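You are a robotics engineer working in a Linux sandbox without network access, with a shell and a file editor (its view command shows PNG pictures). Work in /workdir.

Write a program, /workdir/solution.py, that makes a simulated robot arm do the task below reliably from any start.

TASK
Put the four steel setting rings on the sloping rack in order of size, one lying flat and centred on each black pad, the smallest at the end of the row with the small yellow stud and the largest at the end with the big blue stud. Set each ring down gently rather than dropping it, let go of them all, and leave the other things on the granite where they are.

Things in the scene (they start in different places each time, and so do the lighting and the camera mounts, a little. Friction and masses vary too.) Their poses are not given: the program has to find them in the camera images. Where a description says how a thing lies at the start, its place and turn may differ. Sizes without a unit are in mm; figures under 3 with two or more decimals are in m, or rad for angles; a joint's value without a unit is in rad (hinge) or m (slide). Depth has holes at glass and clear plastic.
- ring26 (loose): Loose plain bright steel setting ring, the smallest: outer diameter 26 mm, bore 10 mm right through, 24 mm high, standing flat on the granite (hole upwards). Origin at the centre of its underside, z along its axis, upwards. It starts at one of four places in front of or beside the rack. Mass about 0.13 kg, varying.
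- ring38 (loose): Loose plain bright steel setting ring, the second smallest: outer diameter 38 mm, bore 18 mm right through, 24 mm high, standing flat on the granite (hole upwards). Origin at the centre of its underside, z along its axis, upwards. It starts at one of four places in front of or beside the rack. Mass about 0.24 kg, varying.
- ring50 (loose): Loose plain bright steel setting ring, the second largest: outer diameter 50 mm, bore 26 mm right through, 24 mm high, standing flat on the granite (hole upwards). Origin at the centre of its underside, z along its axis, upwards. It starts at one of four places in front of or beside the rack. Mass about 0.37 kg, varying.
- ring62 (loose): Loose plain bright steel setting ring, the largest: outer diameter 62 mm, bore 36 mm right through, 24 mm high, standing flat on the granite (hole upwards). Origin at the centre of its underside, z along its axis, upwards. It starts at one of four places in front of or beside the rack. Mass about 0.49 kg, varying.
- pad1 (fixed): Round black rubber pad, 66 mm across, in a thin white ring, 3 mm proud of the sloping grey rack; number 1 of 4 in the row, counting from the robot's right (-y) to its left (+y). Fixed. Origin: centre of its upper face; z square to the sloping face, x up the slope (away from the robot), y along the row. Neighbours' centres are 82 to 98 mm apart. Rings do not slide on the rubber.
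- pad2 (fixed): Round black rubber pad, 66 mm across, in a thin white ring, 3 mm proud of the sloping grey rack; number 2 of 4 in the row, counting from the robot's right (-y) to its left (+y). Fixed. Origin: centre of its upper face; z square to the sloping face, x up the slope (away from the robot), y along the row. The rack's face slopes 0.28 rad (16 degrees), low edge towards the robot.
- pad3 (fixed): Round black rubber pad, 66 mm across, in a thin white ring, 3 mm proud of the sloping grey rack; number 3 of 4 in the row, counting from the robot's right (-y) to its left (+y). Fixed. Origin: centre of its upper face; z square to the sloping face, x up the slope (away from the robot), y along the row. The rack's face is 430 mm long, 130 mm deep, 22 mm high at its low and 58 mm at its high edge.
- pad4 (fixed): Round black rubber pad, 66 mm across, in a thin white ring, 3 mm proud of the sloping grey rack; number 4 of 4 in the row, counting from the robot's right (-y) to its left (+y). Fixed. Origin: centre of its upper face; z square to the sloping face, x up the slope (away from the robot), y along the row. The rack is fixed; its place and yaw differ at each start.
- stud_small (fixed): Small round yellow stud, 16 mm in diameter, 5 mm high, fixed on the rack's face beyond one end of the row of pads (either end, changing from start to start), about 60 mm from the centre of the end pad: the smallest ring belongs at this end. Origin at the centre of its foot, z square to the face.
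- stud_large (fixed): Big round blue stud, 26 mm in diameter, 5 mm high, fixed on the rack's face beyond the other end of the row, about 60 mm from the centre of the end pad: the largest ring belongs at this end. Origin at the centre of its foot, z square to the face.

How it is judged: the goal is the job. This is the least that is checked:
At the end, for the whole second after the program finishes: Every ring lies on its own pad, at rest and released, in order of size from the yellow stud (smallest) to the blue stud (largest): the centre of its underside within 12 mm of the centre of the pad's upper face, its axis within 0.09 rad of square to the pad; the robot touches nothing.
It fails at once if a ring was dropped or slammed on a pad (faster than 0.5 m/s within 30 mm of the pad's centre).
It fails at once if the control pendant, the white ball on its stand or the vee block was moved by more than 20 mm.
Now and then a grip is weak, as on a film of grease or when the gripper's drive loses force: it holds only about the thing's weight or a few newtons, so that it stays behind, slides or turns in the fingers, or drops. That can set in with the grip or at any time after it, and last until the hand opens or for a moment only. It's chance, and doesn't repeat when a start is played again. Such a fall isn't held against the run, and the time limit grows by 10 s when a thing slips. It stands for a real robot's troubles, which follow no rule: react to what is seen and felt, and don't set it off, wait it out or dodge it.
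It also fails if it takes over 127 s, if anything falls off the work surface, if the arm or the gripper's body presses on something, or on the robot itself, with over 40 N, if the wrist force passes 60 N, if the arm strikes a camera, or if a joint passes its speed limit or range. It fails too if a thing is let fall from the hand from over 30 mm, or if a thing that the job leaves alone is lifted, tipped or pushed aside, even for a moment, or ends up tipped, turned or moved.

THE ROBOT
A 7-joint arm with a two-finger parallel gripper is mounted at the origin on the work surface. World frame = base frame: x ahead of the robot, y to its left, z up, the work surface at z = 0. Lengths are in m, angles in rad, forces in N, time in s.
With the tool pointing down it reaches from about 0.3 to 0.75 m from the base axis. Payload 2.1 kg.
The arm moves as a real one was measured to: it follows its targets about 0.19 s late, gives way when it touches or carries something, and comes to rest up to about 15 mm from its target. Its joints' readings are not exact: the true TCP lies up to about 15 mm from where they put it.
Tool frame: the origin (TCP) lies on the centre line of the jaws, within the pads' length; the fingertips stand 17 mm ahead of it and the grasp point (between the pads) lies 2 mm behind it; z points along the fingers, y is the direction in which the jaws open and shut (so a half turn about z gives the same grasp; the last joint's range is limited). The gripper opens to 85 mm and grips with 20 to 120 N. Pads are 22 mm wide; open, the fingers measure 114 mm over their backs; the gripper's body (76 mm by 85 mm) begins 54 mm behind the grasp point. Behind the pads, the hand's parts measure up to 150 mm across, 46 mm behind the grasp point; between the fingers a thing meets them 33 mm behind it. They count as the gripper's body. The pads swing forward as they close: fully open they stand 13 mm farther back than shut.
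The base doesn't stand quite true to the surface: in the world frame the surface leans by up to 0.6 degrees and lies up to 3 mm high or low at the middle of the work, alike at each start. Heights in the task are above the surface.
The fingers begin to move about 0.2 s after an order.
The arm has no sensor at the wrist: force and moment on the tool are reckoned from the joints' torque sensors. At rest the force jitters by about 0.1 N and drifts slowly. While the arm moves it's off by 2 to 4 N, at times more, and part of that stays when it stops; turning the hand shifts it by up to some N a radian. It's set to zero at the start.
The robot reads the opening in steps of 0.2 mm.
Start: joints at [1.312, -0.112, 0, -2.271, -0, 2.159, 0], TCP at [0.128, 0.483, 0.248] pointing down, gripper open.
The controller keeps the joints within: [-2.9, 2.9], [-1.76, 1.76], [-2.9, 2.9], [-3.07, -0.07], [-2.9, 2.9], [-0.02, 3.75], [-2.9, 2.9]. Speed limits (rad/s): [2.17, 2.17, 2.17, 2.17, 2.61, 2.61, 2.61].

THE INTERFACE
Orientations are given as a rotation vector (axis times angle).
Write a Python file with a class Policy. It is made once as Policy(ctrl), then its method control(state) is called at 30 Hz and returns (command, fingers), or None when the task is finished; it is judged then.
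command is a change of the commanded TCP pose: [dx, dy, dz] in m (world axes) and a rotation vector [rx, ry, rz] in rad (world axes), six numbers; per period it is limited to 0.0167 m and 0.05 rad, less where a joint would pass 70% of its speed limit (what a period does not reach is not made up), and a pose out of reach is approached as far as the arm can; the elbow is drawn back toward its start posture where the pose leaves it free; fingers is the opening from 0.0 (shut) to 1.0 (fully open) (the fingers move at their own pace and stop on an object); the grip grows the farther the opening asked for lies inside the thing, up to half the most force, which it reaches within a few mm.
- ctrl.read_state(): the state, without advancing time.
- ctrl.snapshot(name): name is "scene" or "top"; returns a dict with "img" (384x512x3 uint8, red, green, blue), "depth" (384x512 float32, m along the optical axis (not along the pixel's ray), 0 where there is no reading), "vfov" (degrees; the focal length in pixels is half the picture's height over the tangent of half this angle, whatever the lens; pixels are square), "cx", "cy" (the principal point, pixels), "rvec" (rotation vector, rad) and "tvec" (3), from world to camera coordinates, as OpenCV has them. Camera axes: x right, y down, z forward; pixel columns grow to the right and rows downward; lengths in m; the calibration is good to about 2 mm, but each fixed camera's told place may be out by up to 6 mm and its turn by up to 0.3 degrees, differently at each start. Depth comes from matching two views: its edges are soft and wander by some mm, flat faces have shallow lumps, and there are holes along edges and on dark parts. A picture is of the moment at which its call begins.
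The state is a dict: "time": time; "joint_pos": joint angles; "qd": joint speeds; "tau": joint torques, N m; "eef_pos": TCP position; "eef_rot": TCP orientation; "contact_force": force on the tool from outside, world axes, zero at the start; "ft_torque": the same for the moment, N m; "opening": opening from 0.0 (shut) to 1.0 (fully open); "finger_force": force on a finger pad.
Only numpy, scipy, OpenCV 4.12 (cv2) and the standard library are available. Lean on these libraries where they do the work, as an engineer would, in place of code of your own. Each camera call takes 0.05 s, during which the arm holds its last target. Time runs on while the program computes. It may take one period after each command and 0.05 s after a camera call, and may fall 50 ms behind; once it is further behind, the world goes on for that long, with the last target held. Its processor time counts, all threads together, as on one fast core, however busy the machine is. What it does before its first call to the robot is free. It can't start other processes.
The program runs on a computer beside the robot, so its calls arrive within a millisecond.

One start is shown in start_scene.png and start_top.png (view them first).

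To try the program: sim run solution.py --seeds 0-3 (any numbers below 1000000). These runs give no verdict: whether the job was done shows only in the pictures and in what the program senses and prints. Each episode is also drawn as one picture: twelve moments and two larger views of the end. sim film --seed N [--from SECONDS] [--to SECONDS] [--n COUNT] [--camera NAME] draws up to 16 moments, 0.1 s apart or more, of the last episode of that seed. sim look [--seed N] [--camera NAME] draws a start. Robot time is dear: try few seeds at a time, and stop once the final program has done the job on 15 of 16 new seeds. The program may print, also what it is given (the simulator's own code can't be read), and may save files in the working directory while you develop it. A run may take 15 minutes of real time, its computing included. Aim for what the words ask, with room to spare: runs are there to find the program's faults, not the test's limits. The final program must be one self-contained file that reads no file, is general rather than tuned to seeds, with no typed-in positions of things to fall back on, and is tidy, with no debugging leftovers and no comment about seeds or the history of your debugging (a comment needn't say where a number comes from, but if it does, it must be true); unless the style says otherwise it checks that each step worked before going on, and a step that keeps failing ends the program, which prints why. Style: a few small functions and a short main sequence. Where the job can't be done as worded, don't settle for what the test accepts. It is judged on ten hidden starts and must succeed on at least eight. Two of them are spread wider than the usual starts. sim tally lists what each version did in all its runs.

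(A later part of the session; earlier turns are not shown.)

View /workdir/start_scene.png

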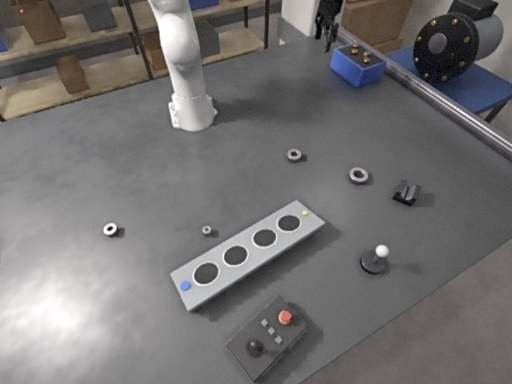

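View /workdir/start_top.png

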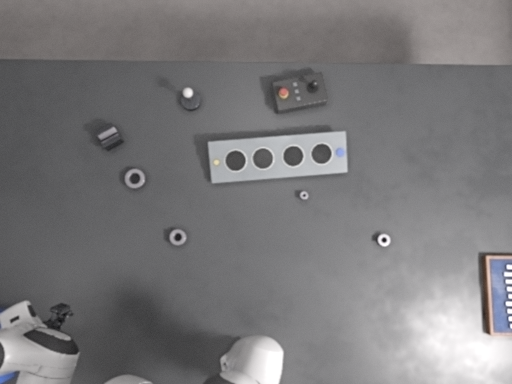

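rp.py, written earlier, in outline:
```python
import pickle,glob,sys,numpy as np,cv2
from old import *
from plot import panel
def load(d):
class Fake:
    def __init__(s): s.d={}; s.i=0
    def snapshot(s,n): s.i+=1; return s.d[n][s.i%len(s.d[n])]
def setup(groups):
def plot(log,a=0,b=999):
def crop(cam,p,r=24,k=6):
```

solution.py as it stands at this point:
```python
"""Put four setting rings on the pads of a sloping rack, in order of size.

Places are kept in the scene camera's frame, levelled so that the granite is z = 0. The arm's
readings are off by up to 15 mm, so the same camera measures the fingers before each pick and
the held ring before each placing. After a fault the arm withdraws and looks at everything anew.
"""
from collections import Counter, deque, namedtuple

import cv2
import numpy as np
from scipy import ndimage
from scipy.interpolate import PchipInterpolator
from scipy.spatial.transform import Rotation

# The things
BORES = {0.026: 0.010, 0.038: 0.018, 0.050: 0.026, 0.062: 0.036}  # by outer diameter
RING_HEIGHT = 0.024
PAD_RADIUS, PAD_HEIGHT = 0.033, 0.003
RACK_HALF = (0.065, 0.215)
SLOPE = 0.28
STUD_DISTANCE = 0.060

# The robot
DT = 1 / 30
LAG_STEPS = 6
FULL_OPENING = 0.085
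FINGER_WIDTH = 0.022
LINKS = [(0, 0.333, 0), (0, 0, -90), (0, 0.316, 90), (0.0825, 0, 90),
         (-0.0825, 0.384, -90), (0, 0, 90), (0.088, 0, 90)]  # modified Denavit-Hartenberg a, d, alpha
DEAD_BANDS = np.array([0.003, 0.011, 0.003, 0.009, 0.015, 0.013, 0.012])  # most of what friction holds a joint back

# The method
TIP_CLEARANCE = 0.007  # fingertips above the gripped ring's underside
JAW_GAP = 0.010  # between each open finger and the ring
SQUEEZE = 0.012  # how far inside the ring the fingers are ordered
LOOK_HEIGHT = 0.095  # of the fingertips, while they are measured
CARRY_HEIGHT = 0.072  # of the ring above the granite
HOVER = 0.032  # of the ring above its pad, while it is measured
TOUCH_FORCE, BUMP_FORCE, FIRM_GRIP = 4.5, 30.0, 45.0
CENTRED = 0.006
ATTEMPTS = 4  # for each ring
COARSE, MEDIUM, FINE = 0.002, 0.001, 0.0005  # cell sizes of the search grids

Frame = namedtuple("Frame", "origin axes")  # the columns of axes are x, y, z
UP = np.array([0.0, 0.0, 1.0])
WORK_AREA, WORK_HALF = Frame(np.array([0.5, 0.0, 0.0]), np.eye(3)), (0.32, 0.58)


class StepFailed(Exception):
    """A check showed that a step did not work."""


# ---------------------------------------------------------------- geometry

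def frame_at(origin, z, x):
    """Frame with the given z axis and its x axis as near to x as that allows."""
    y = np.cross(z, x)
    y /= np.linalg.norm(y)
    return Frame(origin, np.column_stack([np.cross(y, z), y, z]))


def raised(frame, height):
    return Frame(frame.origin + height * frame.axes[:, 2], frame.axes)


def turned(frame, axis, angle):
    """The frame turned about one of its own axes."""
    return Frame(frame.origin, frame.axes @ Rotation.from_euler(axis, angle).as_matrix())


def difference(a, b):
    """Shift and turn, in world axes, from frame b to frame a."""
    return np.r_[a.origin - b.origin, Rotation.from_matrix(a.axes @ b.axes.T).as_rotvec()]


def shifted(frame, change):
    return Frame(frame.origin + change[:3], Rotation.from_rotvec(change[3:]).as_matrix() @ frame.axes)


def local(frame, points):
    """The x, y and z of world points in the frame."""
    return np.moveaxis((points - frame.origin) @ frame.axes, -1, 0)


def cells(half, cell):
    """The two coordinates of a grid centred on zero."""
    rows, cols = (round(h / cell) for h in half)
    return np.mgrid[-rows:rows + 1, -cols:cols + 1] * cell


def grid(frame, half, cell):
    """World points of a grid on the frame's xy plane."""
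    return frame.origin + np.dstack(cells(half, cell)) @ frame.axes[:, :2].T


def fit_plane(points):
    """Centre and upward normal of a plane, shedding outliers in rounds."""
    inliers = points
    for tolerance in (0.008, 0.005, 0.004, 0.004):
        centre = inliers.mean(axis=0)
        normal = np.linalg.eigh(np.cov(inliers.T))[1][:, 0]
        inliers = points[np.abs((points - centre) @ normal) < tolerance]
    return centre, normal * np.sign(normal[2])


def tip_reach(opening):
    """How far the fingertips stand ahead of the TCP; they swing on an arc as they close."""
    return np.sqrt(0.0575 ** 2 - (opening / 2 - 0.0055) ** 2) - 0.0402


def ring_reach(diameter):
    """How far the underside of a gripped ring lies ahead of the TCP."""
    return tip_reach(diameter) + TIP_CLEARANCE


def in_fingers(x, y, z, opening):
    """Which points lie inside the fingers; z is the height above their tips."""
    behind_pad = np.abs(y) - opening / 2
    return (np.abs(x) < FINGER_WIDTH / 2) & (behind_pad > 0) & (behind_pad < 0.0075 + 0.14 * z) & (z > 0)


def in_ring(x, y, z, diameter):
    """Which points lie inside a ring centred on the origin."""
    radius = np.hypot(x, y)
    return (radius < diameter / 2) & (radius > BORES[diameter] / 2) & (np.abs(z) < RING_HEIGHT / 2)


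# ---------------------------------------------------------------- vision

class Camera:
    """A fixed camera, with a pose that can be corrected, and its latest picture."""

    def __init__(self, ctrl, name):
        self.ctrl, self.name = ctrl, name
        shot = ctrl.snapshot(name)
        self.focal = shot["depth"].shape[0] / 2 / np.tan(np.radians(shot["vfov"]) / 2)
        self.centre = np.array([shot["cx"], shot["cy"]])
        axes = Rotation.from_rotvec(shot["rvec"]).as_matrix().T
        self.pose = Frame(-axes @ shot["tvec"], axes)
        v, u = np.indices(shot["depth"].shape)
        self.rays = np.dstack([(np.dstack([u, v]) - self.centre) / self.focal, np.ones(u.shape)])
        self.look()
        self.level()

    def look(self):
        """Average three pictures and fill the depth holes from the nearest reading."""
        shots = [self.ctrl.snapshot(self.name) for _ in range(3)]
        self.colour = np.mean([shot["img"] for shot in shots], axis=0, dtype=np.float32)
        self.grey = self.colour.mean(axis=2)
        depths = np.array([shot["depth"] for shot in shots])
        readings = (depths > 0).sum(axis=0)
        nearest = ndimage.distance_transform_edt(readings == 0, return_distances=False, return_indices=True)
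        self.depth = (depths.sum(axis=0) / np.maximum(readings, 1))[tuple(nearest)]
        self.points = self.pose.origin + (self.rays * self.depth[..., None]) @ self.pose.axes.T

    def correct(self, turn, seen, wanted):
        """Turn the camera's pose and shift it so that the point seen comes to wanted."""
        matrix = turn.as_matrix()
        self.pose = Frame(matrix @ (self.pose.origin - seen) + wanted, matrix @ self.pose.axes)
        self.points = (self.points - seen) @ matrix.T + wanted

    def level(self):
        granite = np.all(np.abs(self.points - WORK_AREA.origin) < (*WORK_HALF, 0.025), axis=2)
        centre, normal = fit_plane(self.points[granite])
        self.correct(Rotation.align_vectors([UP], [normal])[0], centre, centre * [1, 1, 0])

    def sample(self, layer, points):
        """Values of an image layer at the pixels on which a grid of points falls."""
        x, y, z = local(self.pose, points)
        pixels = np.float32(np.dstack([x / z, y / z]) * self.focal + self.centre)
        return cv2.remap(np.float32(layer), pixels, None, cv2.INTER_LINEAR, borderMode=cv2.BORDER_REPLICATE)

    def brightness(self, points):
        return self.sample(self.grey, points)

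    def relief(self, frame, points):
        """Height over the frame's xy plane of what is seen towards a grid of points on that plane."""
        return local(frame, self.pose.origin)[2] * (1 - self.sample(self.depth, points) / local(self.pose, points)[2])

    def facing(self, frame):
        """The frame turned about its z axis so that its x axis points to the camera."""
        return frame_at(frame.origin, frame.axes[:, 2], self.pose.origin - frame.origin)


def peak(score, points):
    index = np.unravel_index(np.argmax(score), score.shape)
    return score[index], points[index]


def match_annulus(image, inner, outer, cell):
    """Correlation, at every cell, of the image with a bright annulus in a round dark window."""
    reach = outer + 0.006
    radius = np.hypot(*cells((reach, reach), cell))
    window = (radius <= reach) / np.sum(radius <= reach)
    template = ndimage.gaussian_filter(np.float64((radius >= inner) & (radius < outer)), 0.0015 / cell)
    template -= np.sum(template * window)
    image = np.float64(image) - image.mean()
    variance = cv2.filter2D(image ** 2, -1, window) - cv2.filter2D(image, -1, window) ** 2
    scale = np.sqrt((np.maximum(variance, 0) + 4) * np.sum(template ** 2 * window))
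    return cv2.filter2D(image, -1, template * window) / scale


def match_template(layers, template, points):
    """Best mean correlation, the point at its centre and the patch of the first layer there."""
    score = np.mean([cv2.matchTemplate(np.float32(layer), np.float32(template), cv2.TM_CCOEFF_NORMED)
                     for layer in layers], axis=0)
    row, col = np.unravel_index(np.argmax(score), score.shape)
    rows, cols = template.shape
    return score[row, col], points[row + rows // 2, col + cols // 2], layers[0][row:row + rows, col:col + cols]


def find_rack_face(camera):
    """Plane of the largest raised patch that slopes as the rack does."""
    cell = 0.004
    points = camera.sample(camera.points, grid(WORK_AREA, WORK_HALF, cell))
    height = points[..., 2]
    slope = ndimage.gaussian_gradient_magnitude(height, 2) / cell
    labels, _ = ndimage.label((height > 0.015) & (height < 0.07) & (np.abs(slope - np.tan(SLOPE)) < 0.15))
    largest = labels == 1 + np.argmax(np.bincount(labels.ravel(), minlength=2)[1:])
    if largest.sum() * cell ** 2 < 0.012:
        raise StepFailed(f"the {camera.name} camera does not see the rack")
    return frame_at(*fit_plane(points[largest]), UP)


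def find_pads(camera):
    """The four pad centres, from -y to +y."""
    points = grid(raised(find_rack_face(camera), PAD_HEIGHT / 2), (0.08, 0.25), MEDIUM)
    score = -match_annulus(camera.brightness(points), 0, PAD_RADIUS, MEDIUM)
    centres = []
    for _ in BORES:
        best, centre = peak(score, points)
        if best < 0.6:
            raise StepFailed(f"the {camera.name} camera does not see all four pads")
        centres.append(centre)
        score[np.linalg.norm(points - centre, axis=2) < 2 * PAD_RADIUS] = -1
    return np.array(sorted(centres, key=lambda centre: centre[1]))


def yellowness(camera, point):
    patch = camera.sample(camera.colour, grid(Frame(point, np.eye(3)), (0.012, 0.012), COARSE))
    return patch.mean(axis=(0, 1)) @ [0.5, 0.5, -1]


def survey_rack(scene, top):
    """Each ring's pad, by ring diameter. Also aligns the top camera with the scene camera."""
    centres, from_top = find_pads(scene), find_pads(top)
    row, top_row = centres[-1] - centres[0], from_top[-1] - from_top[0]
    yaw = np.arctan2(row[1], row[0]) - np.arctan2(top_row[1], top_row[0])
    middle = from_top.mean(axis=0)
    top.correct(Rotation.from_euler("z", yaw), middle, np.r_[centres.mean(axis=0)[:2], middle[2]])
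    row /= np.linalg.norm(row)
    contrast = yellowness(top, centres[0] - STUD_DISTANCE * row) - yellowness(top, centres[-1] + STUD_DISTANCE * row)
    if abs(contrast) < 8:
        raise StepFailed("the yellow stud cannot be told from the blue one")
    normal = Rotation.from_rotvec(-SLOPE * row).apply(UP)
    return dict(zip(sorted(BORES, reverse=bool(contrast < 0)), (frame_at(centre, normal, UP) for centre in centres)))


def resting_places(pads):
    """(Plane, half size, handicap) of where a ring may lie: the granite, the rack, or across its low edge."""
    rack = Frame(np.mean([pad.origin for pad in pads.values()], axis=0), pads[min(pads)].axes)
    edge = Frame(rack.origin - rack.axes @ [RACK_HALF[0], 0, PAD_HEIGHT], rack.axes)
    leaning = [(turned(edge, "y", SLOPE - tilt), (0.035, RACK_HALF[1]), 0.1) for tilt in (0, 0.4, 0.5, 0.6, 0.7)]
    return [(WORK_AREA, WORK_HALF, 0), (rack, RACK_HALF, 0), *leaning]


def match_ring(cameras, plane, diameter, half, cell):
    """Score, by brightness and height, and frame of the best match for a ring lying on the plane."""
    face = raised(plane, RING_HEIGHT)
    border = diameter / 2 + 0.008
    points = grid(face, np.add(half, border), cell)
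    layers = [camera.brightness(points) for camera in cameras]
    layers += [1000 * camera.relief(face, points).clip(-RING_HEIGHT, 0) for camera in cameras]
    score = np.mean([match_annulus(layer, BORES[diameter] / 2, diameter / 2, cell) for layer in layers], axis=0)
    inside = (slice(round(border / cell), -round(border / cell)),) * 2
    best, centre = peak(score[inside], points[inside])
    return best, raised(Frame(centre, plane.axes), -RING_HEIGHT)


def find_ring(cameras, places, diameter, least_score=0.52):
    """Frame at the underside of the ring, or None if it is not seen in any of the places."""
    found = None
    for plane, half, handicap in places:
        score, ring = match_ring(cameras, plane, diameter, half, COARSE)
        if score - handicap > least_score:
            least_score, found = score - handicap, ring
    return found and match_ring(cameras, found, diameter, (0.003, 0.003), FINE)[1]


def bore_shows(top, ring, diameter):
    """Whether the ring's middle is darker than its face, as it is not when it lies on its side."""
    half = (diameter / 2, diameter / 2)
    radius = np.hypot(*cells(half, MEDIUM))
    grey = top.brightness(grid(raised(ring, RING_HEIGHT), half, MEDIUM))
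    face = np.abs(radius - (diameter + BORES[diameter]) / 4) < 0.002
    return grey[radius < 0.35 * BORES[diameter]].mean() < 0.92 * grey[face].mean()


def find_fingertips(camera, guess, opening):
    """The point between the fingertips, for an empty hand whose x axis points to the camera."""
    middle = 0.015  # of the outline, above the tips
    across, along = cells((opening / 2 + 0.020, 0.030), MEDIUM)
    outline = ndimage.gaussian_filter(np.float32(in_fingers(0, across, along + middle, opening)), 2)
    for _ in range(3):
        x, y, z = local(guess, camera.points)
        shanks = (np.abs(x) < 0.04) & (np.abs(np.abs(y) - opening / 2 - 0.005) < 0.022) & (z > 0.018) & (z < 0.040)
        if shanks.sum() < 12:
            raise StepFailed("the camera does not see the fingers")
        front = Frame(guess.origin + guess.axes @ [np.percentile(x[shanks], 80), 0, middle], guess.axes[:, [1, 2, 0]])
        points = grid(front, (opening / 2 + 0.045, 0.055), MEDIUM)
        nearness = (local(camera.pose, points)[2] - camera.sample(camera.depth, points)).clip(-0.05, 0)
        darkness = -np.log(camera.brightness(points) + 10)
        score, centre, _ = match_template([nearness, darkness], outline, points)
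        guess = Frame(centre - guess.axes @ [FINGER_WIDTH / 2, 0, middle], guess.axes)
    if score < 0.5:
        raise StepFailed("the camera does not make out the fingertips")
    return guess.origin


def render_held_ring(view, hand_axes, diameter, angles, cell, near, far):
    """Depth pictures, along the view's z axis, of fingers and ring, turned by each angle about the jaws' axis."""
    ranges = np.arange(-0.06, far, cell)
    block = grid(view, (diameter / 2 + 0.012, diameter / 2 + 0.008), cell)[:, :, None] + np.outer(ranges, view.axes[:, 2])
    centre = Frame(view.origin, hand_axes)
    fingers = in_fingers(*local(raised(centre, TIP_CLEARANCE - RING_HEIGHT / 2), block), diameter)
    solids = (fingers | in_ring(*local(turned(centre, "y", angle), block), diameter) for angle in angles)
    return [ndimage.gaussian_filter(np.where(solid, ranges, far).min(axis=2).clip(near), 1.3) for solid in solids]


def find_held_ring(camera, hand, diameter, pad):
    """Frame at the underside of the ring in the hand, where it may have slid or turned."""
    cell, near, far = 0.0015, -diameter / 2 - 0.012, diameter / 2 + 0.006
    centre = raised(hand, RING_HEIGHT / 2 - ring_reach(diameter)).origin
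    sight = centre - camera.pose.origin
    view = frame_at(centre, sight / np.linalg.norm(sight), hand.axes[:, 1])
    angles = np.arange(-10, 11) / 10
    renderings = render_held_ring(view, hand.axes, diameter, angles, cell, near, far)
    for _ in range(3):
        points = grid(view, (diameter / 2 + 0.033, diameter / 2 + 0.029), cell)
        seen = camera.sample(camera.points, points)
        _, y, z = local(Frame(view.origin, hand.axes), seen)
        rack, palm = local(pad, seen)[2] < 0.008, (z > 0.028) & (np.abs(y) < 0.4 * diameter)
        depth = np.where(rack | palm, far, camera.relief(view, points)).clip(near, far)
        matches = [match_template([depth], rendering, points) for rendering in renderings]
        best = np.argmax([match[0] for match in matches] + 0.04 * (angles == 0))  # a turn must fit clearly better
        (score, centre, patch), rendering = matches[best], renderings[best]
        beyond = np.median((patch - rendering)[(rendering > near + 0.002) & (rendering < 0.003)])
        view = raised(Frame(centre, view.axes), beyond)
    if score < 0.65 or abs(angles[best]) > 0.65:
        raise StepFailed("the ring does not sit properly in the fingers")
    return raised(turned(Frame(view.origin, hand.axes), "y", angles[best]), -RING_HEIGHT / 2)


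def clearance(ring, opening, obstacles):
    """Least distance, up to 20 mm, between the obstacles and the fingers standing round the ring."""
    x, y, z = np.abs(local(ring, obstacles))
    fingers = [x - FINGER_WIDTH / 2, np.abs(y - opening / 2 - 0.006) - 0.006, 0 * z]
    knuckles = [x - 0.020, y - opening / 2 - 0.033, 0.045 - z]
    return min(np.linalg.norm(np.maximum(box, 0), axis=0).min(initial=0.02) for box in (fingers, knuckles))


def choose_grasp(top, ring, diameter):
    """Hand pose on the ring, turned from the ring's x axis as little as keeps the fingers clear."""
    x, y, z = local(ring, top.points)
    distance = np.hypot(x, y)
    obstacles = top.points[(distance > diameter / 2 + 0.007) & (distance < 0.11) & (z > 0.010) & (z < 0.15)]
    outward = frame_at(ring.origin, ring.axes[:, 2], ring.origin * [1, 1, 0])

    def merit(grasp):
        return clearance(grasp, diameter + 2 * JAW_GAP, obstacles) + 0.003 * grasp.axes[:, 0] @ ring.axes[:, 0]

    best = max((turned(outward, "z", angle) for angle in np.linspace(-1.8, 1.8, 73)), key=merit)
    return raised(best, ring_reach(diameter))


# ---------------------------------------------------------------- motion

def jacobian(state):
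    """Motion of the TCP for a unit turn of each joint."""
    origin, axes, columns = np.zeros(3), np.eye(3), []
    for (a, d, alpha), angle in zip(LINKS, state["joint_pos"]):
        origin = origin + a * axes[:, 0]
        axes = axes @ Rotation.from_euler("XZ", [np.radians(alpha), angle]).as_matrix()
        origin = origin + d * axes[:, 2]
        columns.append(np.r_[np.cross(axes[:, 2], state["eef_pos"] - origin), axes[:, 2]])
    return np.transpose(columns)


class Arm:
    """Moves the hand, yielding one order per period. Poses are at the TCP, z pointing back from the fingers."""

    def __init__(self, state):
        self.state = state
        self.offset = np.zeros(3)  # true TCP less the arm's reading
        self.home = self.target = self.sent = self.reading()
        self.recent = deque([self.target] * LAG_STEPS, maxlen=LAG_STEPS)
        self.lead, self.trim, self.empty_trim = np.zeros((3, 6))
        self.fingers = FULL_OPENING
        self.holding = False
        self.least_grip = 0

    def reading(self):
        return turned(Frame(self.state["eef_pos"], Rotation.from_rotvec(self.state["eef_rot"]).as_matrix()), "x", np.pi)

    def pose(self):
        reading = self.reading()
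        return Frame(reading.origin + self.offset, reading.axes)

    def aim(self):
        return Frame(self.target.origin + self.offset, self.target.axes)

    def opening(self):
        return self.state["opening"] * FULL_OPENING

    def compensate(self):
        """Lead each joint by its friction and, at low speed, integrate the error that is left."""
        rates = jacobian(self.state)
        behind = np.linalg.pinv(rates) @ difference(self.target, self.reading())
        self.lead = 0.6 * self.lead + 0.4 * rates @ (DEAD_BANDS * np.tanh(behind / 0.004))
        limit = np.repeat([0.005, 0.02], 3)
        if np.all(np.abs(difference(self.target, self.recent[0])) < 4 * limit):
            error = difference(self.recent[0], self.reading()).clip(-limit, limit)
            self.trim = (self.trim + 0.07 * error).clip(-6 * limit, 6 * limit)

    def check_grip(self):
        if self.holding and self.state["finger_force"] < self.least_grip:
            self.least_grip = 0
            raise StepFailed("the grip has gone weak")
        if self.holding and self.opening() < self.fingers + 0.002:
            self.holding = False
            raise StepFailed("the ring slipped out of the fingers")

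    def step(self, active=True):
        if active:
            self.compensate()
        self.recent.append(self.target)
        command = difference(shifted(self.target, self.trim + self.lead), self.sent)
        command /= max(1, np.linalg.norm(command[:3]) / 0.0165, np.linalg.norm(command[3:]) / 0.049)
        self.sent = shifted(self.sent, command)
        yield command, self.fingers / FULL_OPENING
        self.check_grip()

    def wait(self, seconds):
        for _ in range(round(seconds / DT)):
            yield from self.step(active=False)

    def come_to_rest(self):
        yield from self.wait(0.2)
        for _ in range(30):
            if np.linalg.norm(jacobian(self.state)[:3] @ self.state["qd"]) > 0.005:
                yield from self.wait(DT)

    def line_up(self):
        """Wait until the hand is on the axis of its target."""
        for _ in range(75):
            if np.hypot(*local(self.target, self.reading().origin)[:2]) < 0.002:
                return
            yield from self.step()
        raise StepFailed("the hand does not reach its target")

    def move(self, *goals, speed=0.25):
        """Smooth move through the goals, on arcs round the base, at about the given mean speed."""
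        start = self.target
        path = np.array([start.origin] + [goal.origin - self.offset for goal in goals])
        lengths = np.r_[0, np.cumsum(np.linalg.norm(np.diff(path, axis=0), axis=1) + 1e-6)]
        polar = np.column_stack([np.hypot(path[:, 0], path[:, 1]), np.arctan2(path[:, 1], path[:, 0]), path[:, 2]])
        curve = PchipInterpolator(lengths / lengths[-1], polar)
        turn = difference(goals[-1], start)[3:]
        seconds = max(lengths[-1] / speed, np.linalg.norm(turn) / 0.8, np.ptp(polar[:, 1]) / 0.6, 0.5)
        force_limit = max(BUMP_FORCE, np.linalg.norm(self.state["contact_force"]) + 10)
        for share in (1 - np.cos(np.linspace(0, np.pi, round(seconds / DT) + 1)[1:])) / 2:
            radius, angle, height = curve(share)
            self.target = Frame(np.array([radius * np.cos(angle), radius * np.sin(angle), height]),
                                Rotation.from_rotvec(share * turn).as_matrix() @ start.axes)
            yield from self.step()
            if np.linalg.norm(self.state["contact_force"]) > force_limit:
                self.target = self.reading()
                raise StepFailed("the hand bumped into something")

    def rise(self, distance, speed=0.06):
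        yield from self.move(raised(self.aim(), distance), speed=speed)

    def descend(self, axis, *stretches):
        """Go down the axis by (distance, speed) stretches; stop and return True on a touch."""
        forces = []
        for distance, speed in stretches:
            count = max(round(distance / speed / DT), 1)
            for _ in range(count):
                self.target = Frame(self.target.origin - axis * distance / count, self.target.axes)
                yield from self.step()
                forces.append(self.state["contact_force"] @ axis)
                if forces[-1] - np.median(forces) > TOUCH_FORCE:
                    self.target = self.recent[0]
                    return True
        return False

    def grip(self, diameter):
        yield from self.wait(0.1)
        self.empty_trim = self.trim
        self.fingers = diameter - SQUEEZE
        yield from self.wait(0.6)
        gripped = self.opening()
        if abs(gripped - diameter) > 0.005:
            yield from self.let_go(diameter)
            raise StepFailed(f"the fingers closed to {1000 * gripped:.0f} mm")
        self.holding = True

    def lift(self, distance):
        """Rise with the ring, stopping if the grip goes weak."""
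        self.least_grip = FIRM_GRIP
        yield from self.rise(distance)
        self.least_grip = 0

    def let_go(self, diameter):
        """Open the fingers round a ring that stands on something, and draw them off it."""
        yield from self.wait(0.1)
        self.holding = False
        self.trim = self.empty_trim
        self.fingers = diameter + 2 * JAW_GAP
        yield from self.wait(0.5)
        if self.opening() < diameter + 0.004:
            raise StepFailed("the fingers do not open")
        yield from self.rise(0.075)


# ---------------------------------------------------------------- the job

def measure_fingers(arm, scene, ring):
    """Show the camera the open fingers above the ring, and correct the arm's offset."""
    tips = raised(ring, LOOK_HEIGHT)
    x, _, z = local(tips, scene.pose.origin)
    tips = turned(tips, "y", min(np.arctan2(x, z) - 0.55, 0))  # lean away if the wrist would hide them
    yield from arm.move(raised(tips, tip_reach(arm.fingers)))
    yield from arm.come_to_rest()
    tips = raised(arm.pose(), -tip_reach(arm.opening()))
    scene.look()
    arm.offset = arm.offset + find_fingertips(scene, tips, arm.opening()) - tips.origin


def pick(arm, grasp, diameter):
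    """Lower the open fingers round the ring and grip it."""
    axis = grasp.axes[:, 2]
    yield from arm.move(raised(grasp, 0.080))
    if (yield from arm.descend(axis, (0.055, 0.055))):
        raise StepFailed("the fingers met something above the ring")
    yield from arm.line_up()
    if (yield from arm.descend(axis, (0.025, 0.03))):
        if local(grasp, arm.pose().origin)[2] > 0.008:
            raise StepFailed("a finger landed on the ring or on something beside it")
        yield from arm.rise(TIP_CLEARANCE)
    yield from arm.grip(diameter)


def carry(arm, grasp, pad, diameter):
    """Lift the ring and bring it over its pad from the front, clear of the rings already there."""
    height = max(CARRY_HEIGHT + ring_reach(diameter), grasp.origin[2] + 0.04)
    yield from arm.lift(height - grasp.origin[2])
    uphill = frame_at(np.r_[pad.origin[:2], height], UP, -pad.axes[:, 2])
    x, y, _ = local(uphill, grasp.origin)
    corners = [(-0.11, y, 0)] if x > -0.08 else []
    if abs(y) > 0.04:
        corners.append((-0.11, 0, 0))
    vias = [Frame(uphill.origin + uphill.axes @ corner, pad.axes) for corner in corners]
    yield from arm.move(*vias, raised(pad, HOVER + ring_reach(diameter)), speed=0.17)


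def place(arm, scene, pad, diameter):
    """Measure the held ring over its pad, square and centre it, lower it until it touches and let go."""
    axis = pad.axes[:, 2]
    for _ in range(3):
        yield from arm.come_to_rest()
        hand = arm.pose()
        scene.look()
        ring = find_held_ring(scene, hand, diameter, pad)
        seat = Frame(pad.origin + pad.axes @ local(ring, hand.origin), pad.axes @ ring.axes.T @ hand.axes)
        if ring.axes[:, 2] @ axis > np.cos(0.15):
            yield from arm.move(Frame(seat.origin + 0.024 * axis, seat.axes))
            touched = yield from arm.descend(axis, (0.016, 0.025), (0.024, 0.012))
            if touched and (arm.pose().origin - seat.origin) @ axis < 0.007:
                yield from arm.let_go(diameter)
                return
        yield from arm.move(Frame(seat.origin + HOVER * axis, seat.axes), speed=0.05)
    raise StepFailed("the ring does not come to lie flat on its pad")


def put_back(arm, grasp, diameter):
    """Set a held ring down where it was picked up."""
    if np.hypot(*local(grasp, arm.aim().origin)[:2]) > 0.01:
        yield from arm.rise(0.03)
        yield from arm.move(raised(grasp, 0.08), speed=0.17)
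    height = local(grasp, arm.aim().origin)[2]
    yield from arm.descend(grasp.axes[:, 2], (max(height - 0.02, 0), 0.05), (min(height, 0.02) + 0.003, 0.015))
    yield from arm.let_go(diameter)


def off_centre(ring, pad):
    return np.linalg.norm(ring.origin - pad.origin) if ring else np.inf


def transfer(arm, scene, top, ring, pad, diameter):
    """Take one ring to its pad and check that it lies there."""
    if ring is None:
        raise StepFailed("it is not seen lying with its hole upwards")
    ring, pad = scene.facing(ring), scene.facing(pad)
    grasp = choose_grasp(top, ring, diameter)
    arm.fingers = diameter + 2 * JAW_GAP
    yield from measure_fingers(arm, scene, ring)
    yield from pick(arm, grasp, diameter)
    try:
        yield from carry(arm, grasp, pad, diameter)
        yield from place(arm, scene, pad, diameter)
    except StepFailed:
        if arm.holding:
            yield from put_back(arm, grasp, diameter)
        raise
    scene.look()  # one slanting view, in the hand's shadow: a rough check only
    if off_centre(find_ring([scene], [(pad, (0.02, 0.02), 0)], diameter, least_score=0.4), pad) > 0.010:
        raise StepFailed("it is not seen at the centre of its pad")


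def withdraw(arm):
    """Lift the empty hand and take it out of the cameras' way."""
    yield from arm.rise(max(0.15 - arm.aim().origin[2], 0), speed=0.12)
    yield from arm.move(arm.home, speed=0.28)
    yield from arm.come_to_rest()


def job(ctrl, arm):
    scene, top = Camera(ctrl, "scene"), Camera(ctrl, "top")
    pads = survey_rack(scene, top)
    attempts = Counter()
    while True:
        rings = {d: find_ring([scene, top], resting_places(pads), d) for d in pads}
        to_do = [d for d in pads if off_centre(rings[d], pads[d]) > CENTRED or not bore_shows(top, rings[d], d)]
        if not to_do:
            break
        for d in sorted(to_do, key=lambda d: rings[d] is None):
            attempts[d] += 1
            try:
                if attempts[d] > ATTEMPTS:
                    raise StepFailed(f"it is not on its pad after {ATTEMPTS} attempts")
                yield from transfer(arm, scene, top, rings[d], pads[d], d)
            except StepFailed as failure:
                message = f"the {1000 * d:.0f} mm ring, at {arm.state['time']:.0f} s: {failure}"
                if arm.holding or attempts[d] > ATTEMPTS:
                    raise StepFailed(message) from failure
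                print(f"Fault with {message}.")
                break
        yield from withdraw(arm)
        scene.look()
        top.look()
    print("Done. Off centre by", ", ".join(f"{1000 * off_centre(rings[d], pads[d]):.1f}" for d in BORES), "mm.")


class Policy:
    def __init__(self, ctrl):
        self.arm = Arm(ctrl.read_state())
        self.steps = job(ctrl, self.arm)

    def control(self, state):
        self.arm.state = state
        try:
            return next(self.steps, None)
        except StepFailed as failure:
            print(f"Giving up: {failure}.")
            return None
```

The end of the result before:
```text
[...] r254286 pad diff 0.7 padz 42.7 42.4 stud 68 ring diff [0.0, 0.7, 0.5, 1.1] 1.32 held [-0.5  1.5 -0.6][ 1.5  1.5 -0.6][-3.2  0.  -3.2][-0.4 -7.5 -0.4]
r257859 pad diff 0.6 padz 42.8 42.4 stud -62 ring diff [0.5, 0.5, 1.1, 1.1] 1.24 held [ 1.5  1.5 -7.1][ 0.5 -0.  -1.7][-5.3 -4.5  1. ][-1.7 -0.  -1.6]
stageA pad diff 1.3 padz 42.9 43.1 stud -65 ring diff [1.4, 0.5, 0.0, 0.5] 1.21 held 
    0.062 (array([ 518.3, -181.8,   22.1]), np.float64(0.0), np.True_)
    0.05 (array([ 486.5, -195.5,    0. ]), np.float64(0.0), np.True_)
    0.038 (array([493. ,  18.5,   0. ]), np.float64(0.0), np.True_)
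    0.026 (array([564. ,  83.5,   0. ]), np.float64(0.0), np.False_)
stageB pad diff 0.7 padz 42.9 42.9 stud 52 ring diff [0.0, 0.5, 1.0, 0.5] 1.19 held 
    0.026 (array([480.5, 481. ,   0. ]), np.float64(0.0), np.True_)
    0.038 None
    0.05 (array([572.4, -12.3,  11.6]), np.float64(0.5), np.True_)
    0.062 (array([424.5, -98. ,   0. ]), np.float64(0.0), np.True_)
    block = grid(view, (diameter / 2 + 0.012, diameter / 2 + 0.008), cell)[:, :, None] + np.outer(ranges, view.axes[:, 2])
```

```bash
cd /workdir; python3 - <<'E'
s=open('solution.py').read()
a='''    block = grid(view, (diameter / 2 + 0.012, diameter / 2 + 0.008), cell)[:, :, None] + np.outer(ranges, view.axes[:, 2])
'''
assert a in s
s=s.replace(a,'''    picture = grid(view, (diameter / 2 + 0.012, diameter / 2 + 0.008), cell)
    block = picture[:, :, None] + np.outer(ranges, view.axes[:, 2])
''')
open('solution.py','w').write(s)
E
cat > dbg_tail.py <<'E'

_fh=find_held_ring
def find_held_ring(c,h,d,p):
    r=_fh(c,h,d,p); print('  held',d,np.round(1000*local(raised(h,-ring_reach(d)),r.origin),1),np.round(difference(r,h)[3:]@h.axes,2)); return r
E
cat > ex3_tail.py <<'E'

_job=job
def job(ctrl, arm):
    global Camera, survey_rack
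    scene, top = Camera(ctrl, "scene"), Camera(ctrl, "top")
    pads = survey_rack(scene, top)
    for d,(dx,dy,h) in STAGE.items():
        ring=scene.facing(find_ring([scene,top],[(WORK_AREA,WORK_HALF,0)],d))
        for _ in range(2):
          try:
            g=choose_grasp(top,ring,d); arm.fingers=d+.02
            yield from measure_fingers(arm,scene,ring); yield from pick(arm,g,d)
            p=pads[d]; spot=scene.facing(Frame(p.origin+p.axes@[dx,dy,0],p.axes))
            yield from carry(arm,g,spot,d)
            yield from arm.move(raised(spot,h+ring_reach(d)),speed=.04)
            yield from arm.wait(.4)
            arm.holding=False; arm.fingers=FULL_OPENING
            yield from arm.wait(.8); yield from arm.rise(.08); break
          except StepFailed as f:
            print('stage',f)
            if arm.holding: yield from put_back(arm,g,d)
    yield from withdraw(arm)
    scene.look(); top.look(); Camera=lambda c,n:{'scene':scene,'top':top}[n]; survey_rack=lambda a,b:pads
    print('STAGED',arm.state['time'],[(d,(lambda f:f and (np.round(1000*local(pads[d],f.origin)),f.axes[2,2].round(2)))(find_ring([scene,top],resting_places(pads),d))) for d in STAGE])
    yield from _job(ctrl,arm)
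E
cat > ex4_tail.py <<'E'

_cg=choose_grasp; TURN={.062:.4,.05:-.4,.038:.5,.026:.4}
def choose_grasp(top,ring,d):
    g=_cg(top,ring,d); a=TURN.pop(d,0)
    if not a: return g
    c=turned(raised(g,RING_HEIGHT/2-ring_reach(d)),'y',a)
    return raised(c,ring_reach(d)-RING_HEIGHT/2+.004)
E
(cat solution.py; echo "STAGE={.05:(-.07,0,.012),.062:(.008,.008,.006)}"; cat ex3_tail.py dbg_tail.py rec_tail.py) > devA.py; cat solution.py ex4_tail.py dbg_tail.py rec_tail.py > devB.py
sim run devA.py --seeds 6; sim run devB.py --seeds 11
```

```text
seed 6: ran (75.78 s, 3.2 s of it while the program computed)
  peaks (forces smoothed over 0.04 s; joint_speed as a share of its limit): {'wrist_N': 14.28, 'joint_speed': 0.51}
  printed:
    rec /workdir/data/r247623
    STAGED 27.0333 [(0.05, (array([-103.,    1.,  -15.]), np.float64(1.0))), (0.062, (array([ 2.,  2., -0.]), np.float64(0.96)))]
      held 0.026 [6.4 3.  0.5] [0. 0. 0.]
      held 0.038 [-3.7 -3.   0.3] [0. 0. 0.]
      held 0.05 [ 0.8 -1.5 -1.4] [0. 0. 0.]
    Done. Off centre by 3.4, 0.8, 0.6, 3.5 mm.
seed 6 drawn, picture: /workdir/pics/film_31_6.png
1 run
seed 11: ran (91.17 s, 4.62 s of it while the program computed)
  peaks (forces smoothed over 0.04 s; joint_speed as a share of its limit): {'wrist_N': 13.97, 'joint_speed': 0.72}
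  printed:
    rec /workdir/data/r203839
      held 0.062 [ 3.8  0.  -3. ] [ 0.  -0.5  0. ]
    Fault with the 62 mm ring, at 20 s: the ring does not sit properly in the fingers.
      held 0.062 [-2.1  0.  -0.1] [0. 0. 0.]
      held 0.05 [-6.2 -1.5 -1.2] [0.  0.5 0. ]
      held 0.05 [-6.  -6.  -1.2] [ 0.   0.4 -0. ]
    Fault with the 38 mm ring, at 58 s: the hand does not reach its target.
    Fault with the 62 mm ring, at 71 s: the hand does not reach its target.
    Fault with the 62 mm ring, at 84 s: the hand does not reach its target.
    Giving up: the 62 mm ring, at 89 s: it is not on its pad after 4 attempts.
seed 11 drawn, picture: /workdir/pics/film_32_11.png
1 run
```

```bash
cd /workdir; cat > t20.py <<'E'
from rp import *
log,G=load('r203839'); t=np.array([l[0]['time'] for l in log])
cv2.imwrite('pics/p.png',np.vstack([panel(t,[1000*l[3] for l in log],'trim',(-120,120)),panel(t,[l[0]['qd'] for l in log],'qd',(-2,2)),panel(t,[l[0]['joint_pos'] for l in log],'q',(-4,4),h=400),panel(t,[l[0]['contact_force'] for l in log],'F',(-20,20))]))
c,sc,top,pads=setup(G);T=[]
for n,st,S,_ in G[2:]:
    if st['finger_force']<20 or n!='scene': continue
    off=[l[2] for l in log if l[0]['time']<=st['time']][-1]
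    c.d[n]=S; sc.look(); T.append(crop(sc,st['eef_pos']+off,26,5))
sheet(T,6)
E
python3 t20.py
```

View /workdir/pics/p.png

View /workdir/pics/d.png

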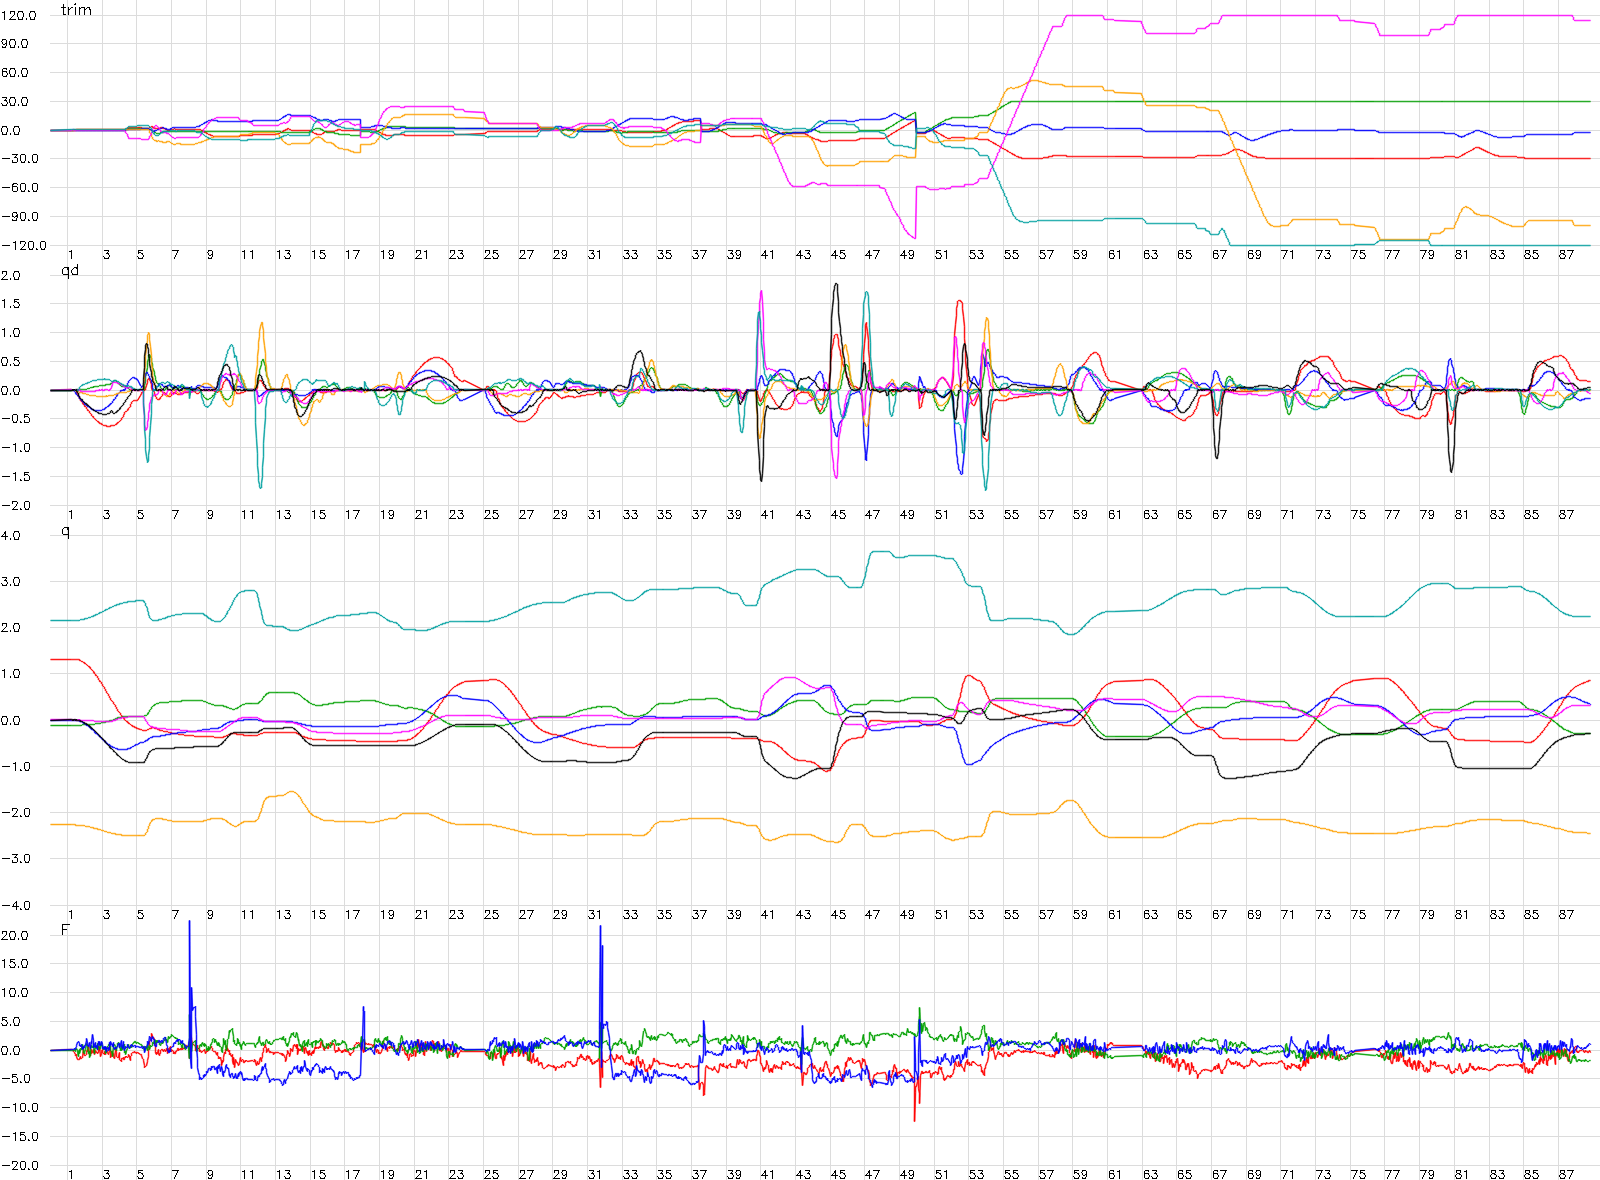

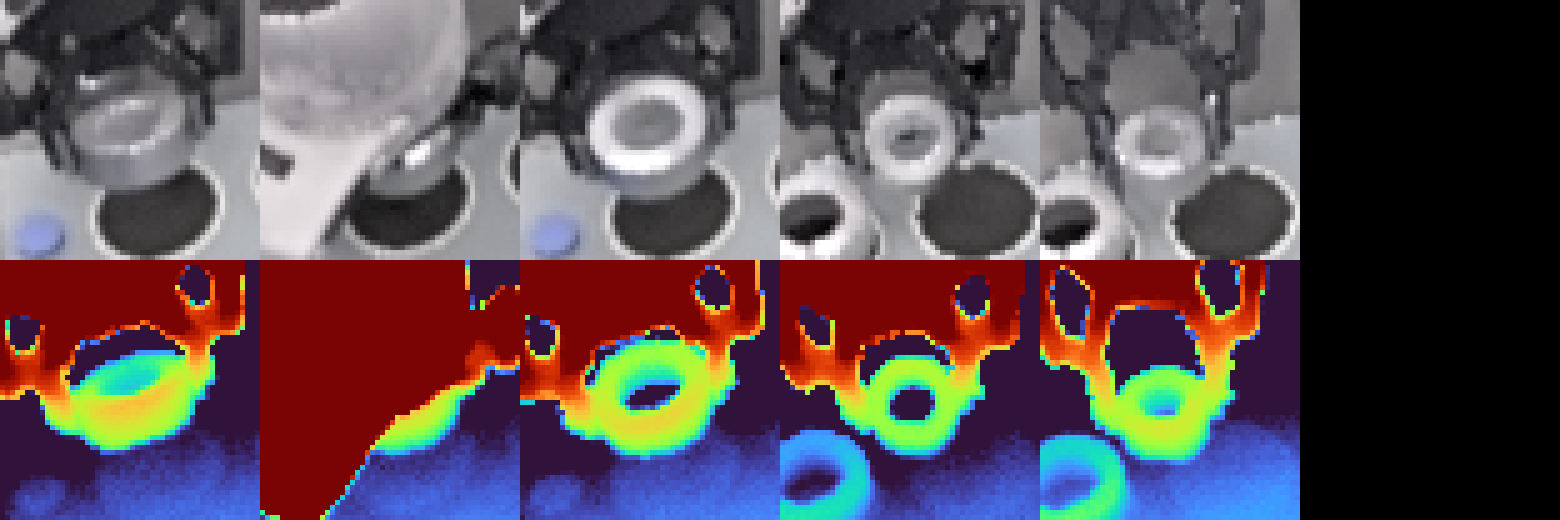

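```bash
cd /workdir; python3 - <<'E'
s=open('solution.py').read()
def between(a,b,new):
    global s
    i=s.index(a); j=s.index(b,i); s=s[:i]+new+s[j:]
def rep(a,b):
    global s
    assert s.count(a)==1,a
    s=s.replace(a,b)
rep('LAG_STEPS = 6\n','LAG_STEPS = 6\nSTEP_LIMITS = (0.0165, 0.049, 1.1 * DT)  # in one period: TCP shift, TCP turn, turn of any joint\n')
rep('''    def compensate(self):''','''    def compensate(self, rates):''')
rep('''        rates = jacobian(self.state)
        behind''','''        behind''')
rep('''            error = difference(self.recent[0], self.reading()).clip(-limit, limit)
            self.trim = (self.trim + 0.07 * error).clip(-6 * limit, 6 * limit)
''','''            self.trim = self.trim + 0.07 * difference(self.recent[0], self.reading()).clip(-limit, limit)
''')
between('    def step(','        self.sent = shifted','''    def step(self, active=True):
        """One period's order, kept small enough for the controller to carry it out in full."""
        rates = jacobian(self.state)
        if active:
            self.compensate(rates)
        self.recent.append(self.target)
        command = difference(shifted(self.target, self.trim + self.lead), self.sent)
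        sizes = np.linalg.norm(command[:3]), np.linalg.norm(command[3:]), np.abs(np.linalg.pinv(rates) @ command).max()
        command /= max(1, *np.divide(sizes, STEP_LIMITS))
''')
rep('np.linalg.norm(turn) / 0.8,','np.linalg.norm(turn) / 0.7,')
rep('''    """Frame at the underside of the ring in the hand, where it may have slid or turned."""''','''    """Centre of the underside of the ring in the hand. It may have slid, but must not have turned."""''')
rep('np.arange(-10, 11) / 10','np.arange(-5, 6) / 5')
between('    if score < 0.65 or','def clearance','''    if score < 0.65 or abs(angles[best]) > 0.3:
        raise StepFailed("it does not sit squarely in the fingers")
    return view.origin - RING_HEIGHT / 2 * hand.axes[:, 2]


''')
between('def place(','def put_back','''def place(arm, scene, pad, diameter):
    """Measure the held ring over its pad, centre it, lower it until it touches and let go."""
    for _ in range(2):
        yield from arm.come_to_rest()
        hand = arm.pose()
        scene.look()
        seat = Frame(pad.origin - pad.axes @ local(hand, find_held_ring(scene, hand, diameter, pad)), pad.axes)
        yield from arm.move(raised(seat, 0.024))
        touched = yield from arm.descend(pad.axes[:, 2], (0.016, 0.025), (0.024, 0.012))
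        if touched and local(seat, arm.pose().origin)[2] < 0.007:
            yield from arm.let_go(diameter)
            return
        yield from arm.move(raised(seat, HOVER), speed=0.05)
    raise StepFailed("it does not meet its pad at the height expected")


''')
rep('"the ring slipped out of the fingers"','"it slipped out of the fingers"')
open('solution.py','w').write(s)
E
cat > dbg_tail.py <<'E'

_fh=find_held_ring
def find_held_ring(c,h,d,p):
    r=_fh(c,h,d,p); print('  held',d,np.round(1000*local(raised(h,-ring_reach(d)),r),1)); return r
E
sed -i 's/+.004)/+.005)/' ex4_tail.py; sed -i 's/TURN={.*/TURN={.062:.4,.026:-.4}/' ex4_tail.py
(cat solution.py; echo "STAGE={.062:(-.072,0,.008),.05:(.012,.010,.002)}"; cat ex3_tail.py dbg_tail.py rec_tail.py) > devA.py; cat solution.py ex4_tail.py dbg_tail.py rec_tail.py > devB.py
sim run devA.py --seeds 6; sim run devB.py --seeds 11; python3 t20.py
```

View /workdir/pics/p.png

```text
seed 6: ran (116.41 s, 5.14 s of it while the program computed)
  peaks (forces smoothed over 0.04 s; joint_speed as a share of its limit): {'wrist_N': 14.13, 'joint_speed': 0.62}
  printed:
    rec /workdir/data/r247623
    STAGED 26.7833 [(0.062, (array([-85.,  -5.,  -6.]), np.float64(0.92))), (0.05, (array([ 9., 10., -0.]), np.float64(0.96)))]
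    Fault with the 26 mm ring, at 38 s: the grip has gone weak.
      held 0.026 [ 5.4  1.5 -0.6]
    Fault with the 38 mm ring, at 68 s: the grip has gone weak.
      held 0.038 [-4.7 -1.5  1.4]
      held 0.05 [-1.1 -1.5  1. ]
      held 0.062 [-5.7  2.9  0.7]
    Done. Off centre by 4.0, 1.7, 1.0, 2.5 mm.
seed 6 drawn, picture: /workdir/pics/film_33_6.png
1 run
seed 11: ran (100.23 s, 4.38 s of it while the program computed)
  peaks (forces smoothed over 0.04 s; joint_speed as a share of its limit): {'wrist_N': 12.75, 'joint_speed': 0.43}
  printed:
    rec /workdir/data/r203839
    Fault with the 62 mm ring, at 19 s: it does not sit squarely in the fingers.
      held 0.062 [-3.7  0.  -4.1]
      held 0.05 [-1.8 -3.   0.2]
      held 0.038 [-1.4  1.5 -1.5]
      held 0.026 [0.1 4.5 0.1]
    Fault with the 26 mm ring, at 76 s: it is not seen at the centre of its pad.
      held 0.026 [-3.1 -0.   1.1]
    Done. Off centre by 2.3, 1.9, 0.7, 1.5 mm.
seed 11 drawn, picture: /workdir/pics/film_34_11.png
1 run
```

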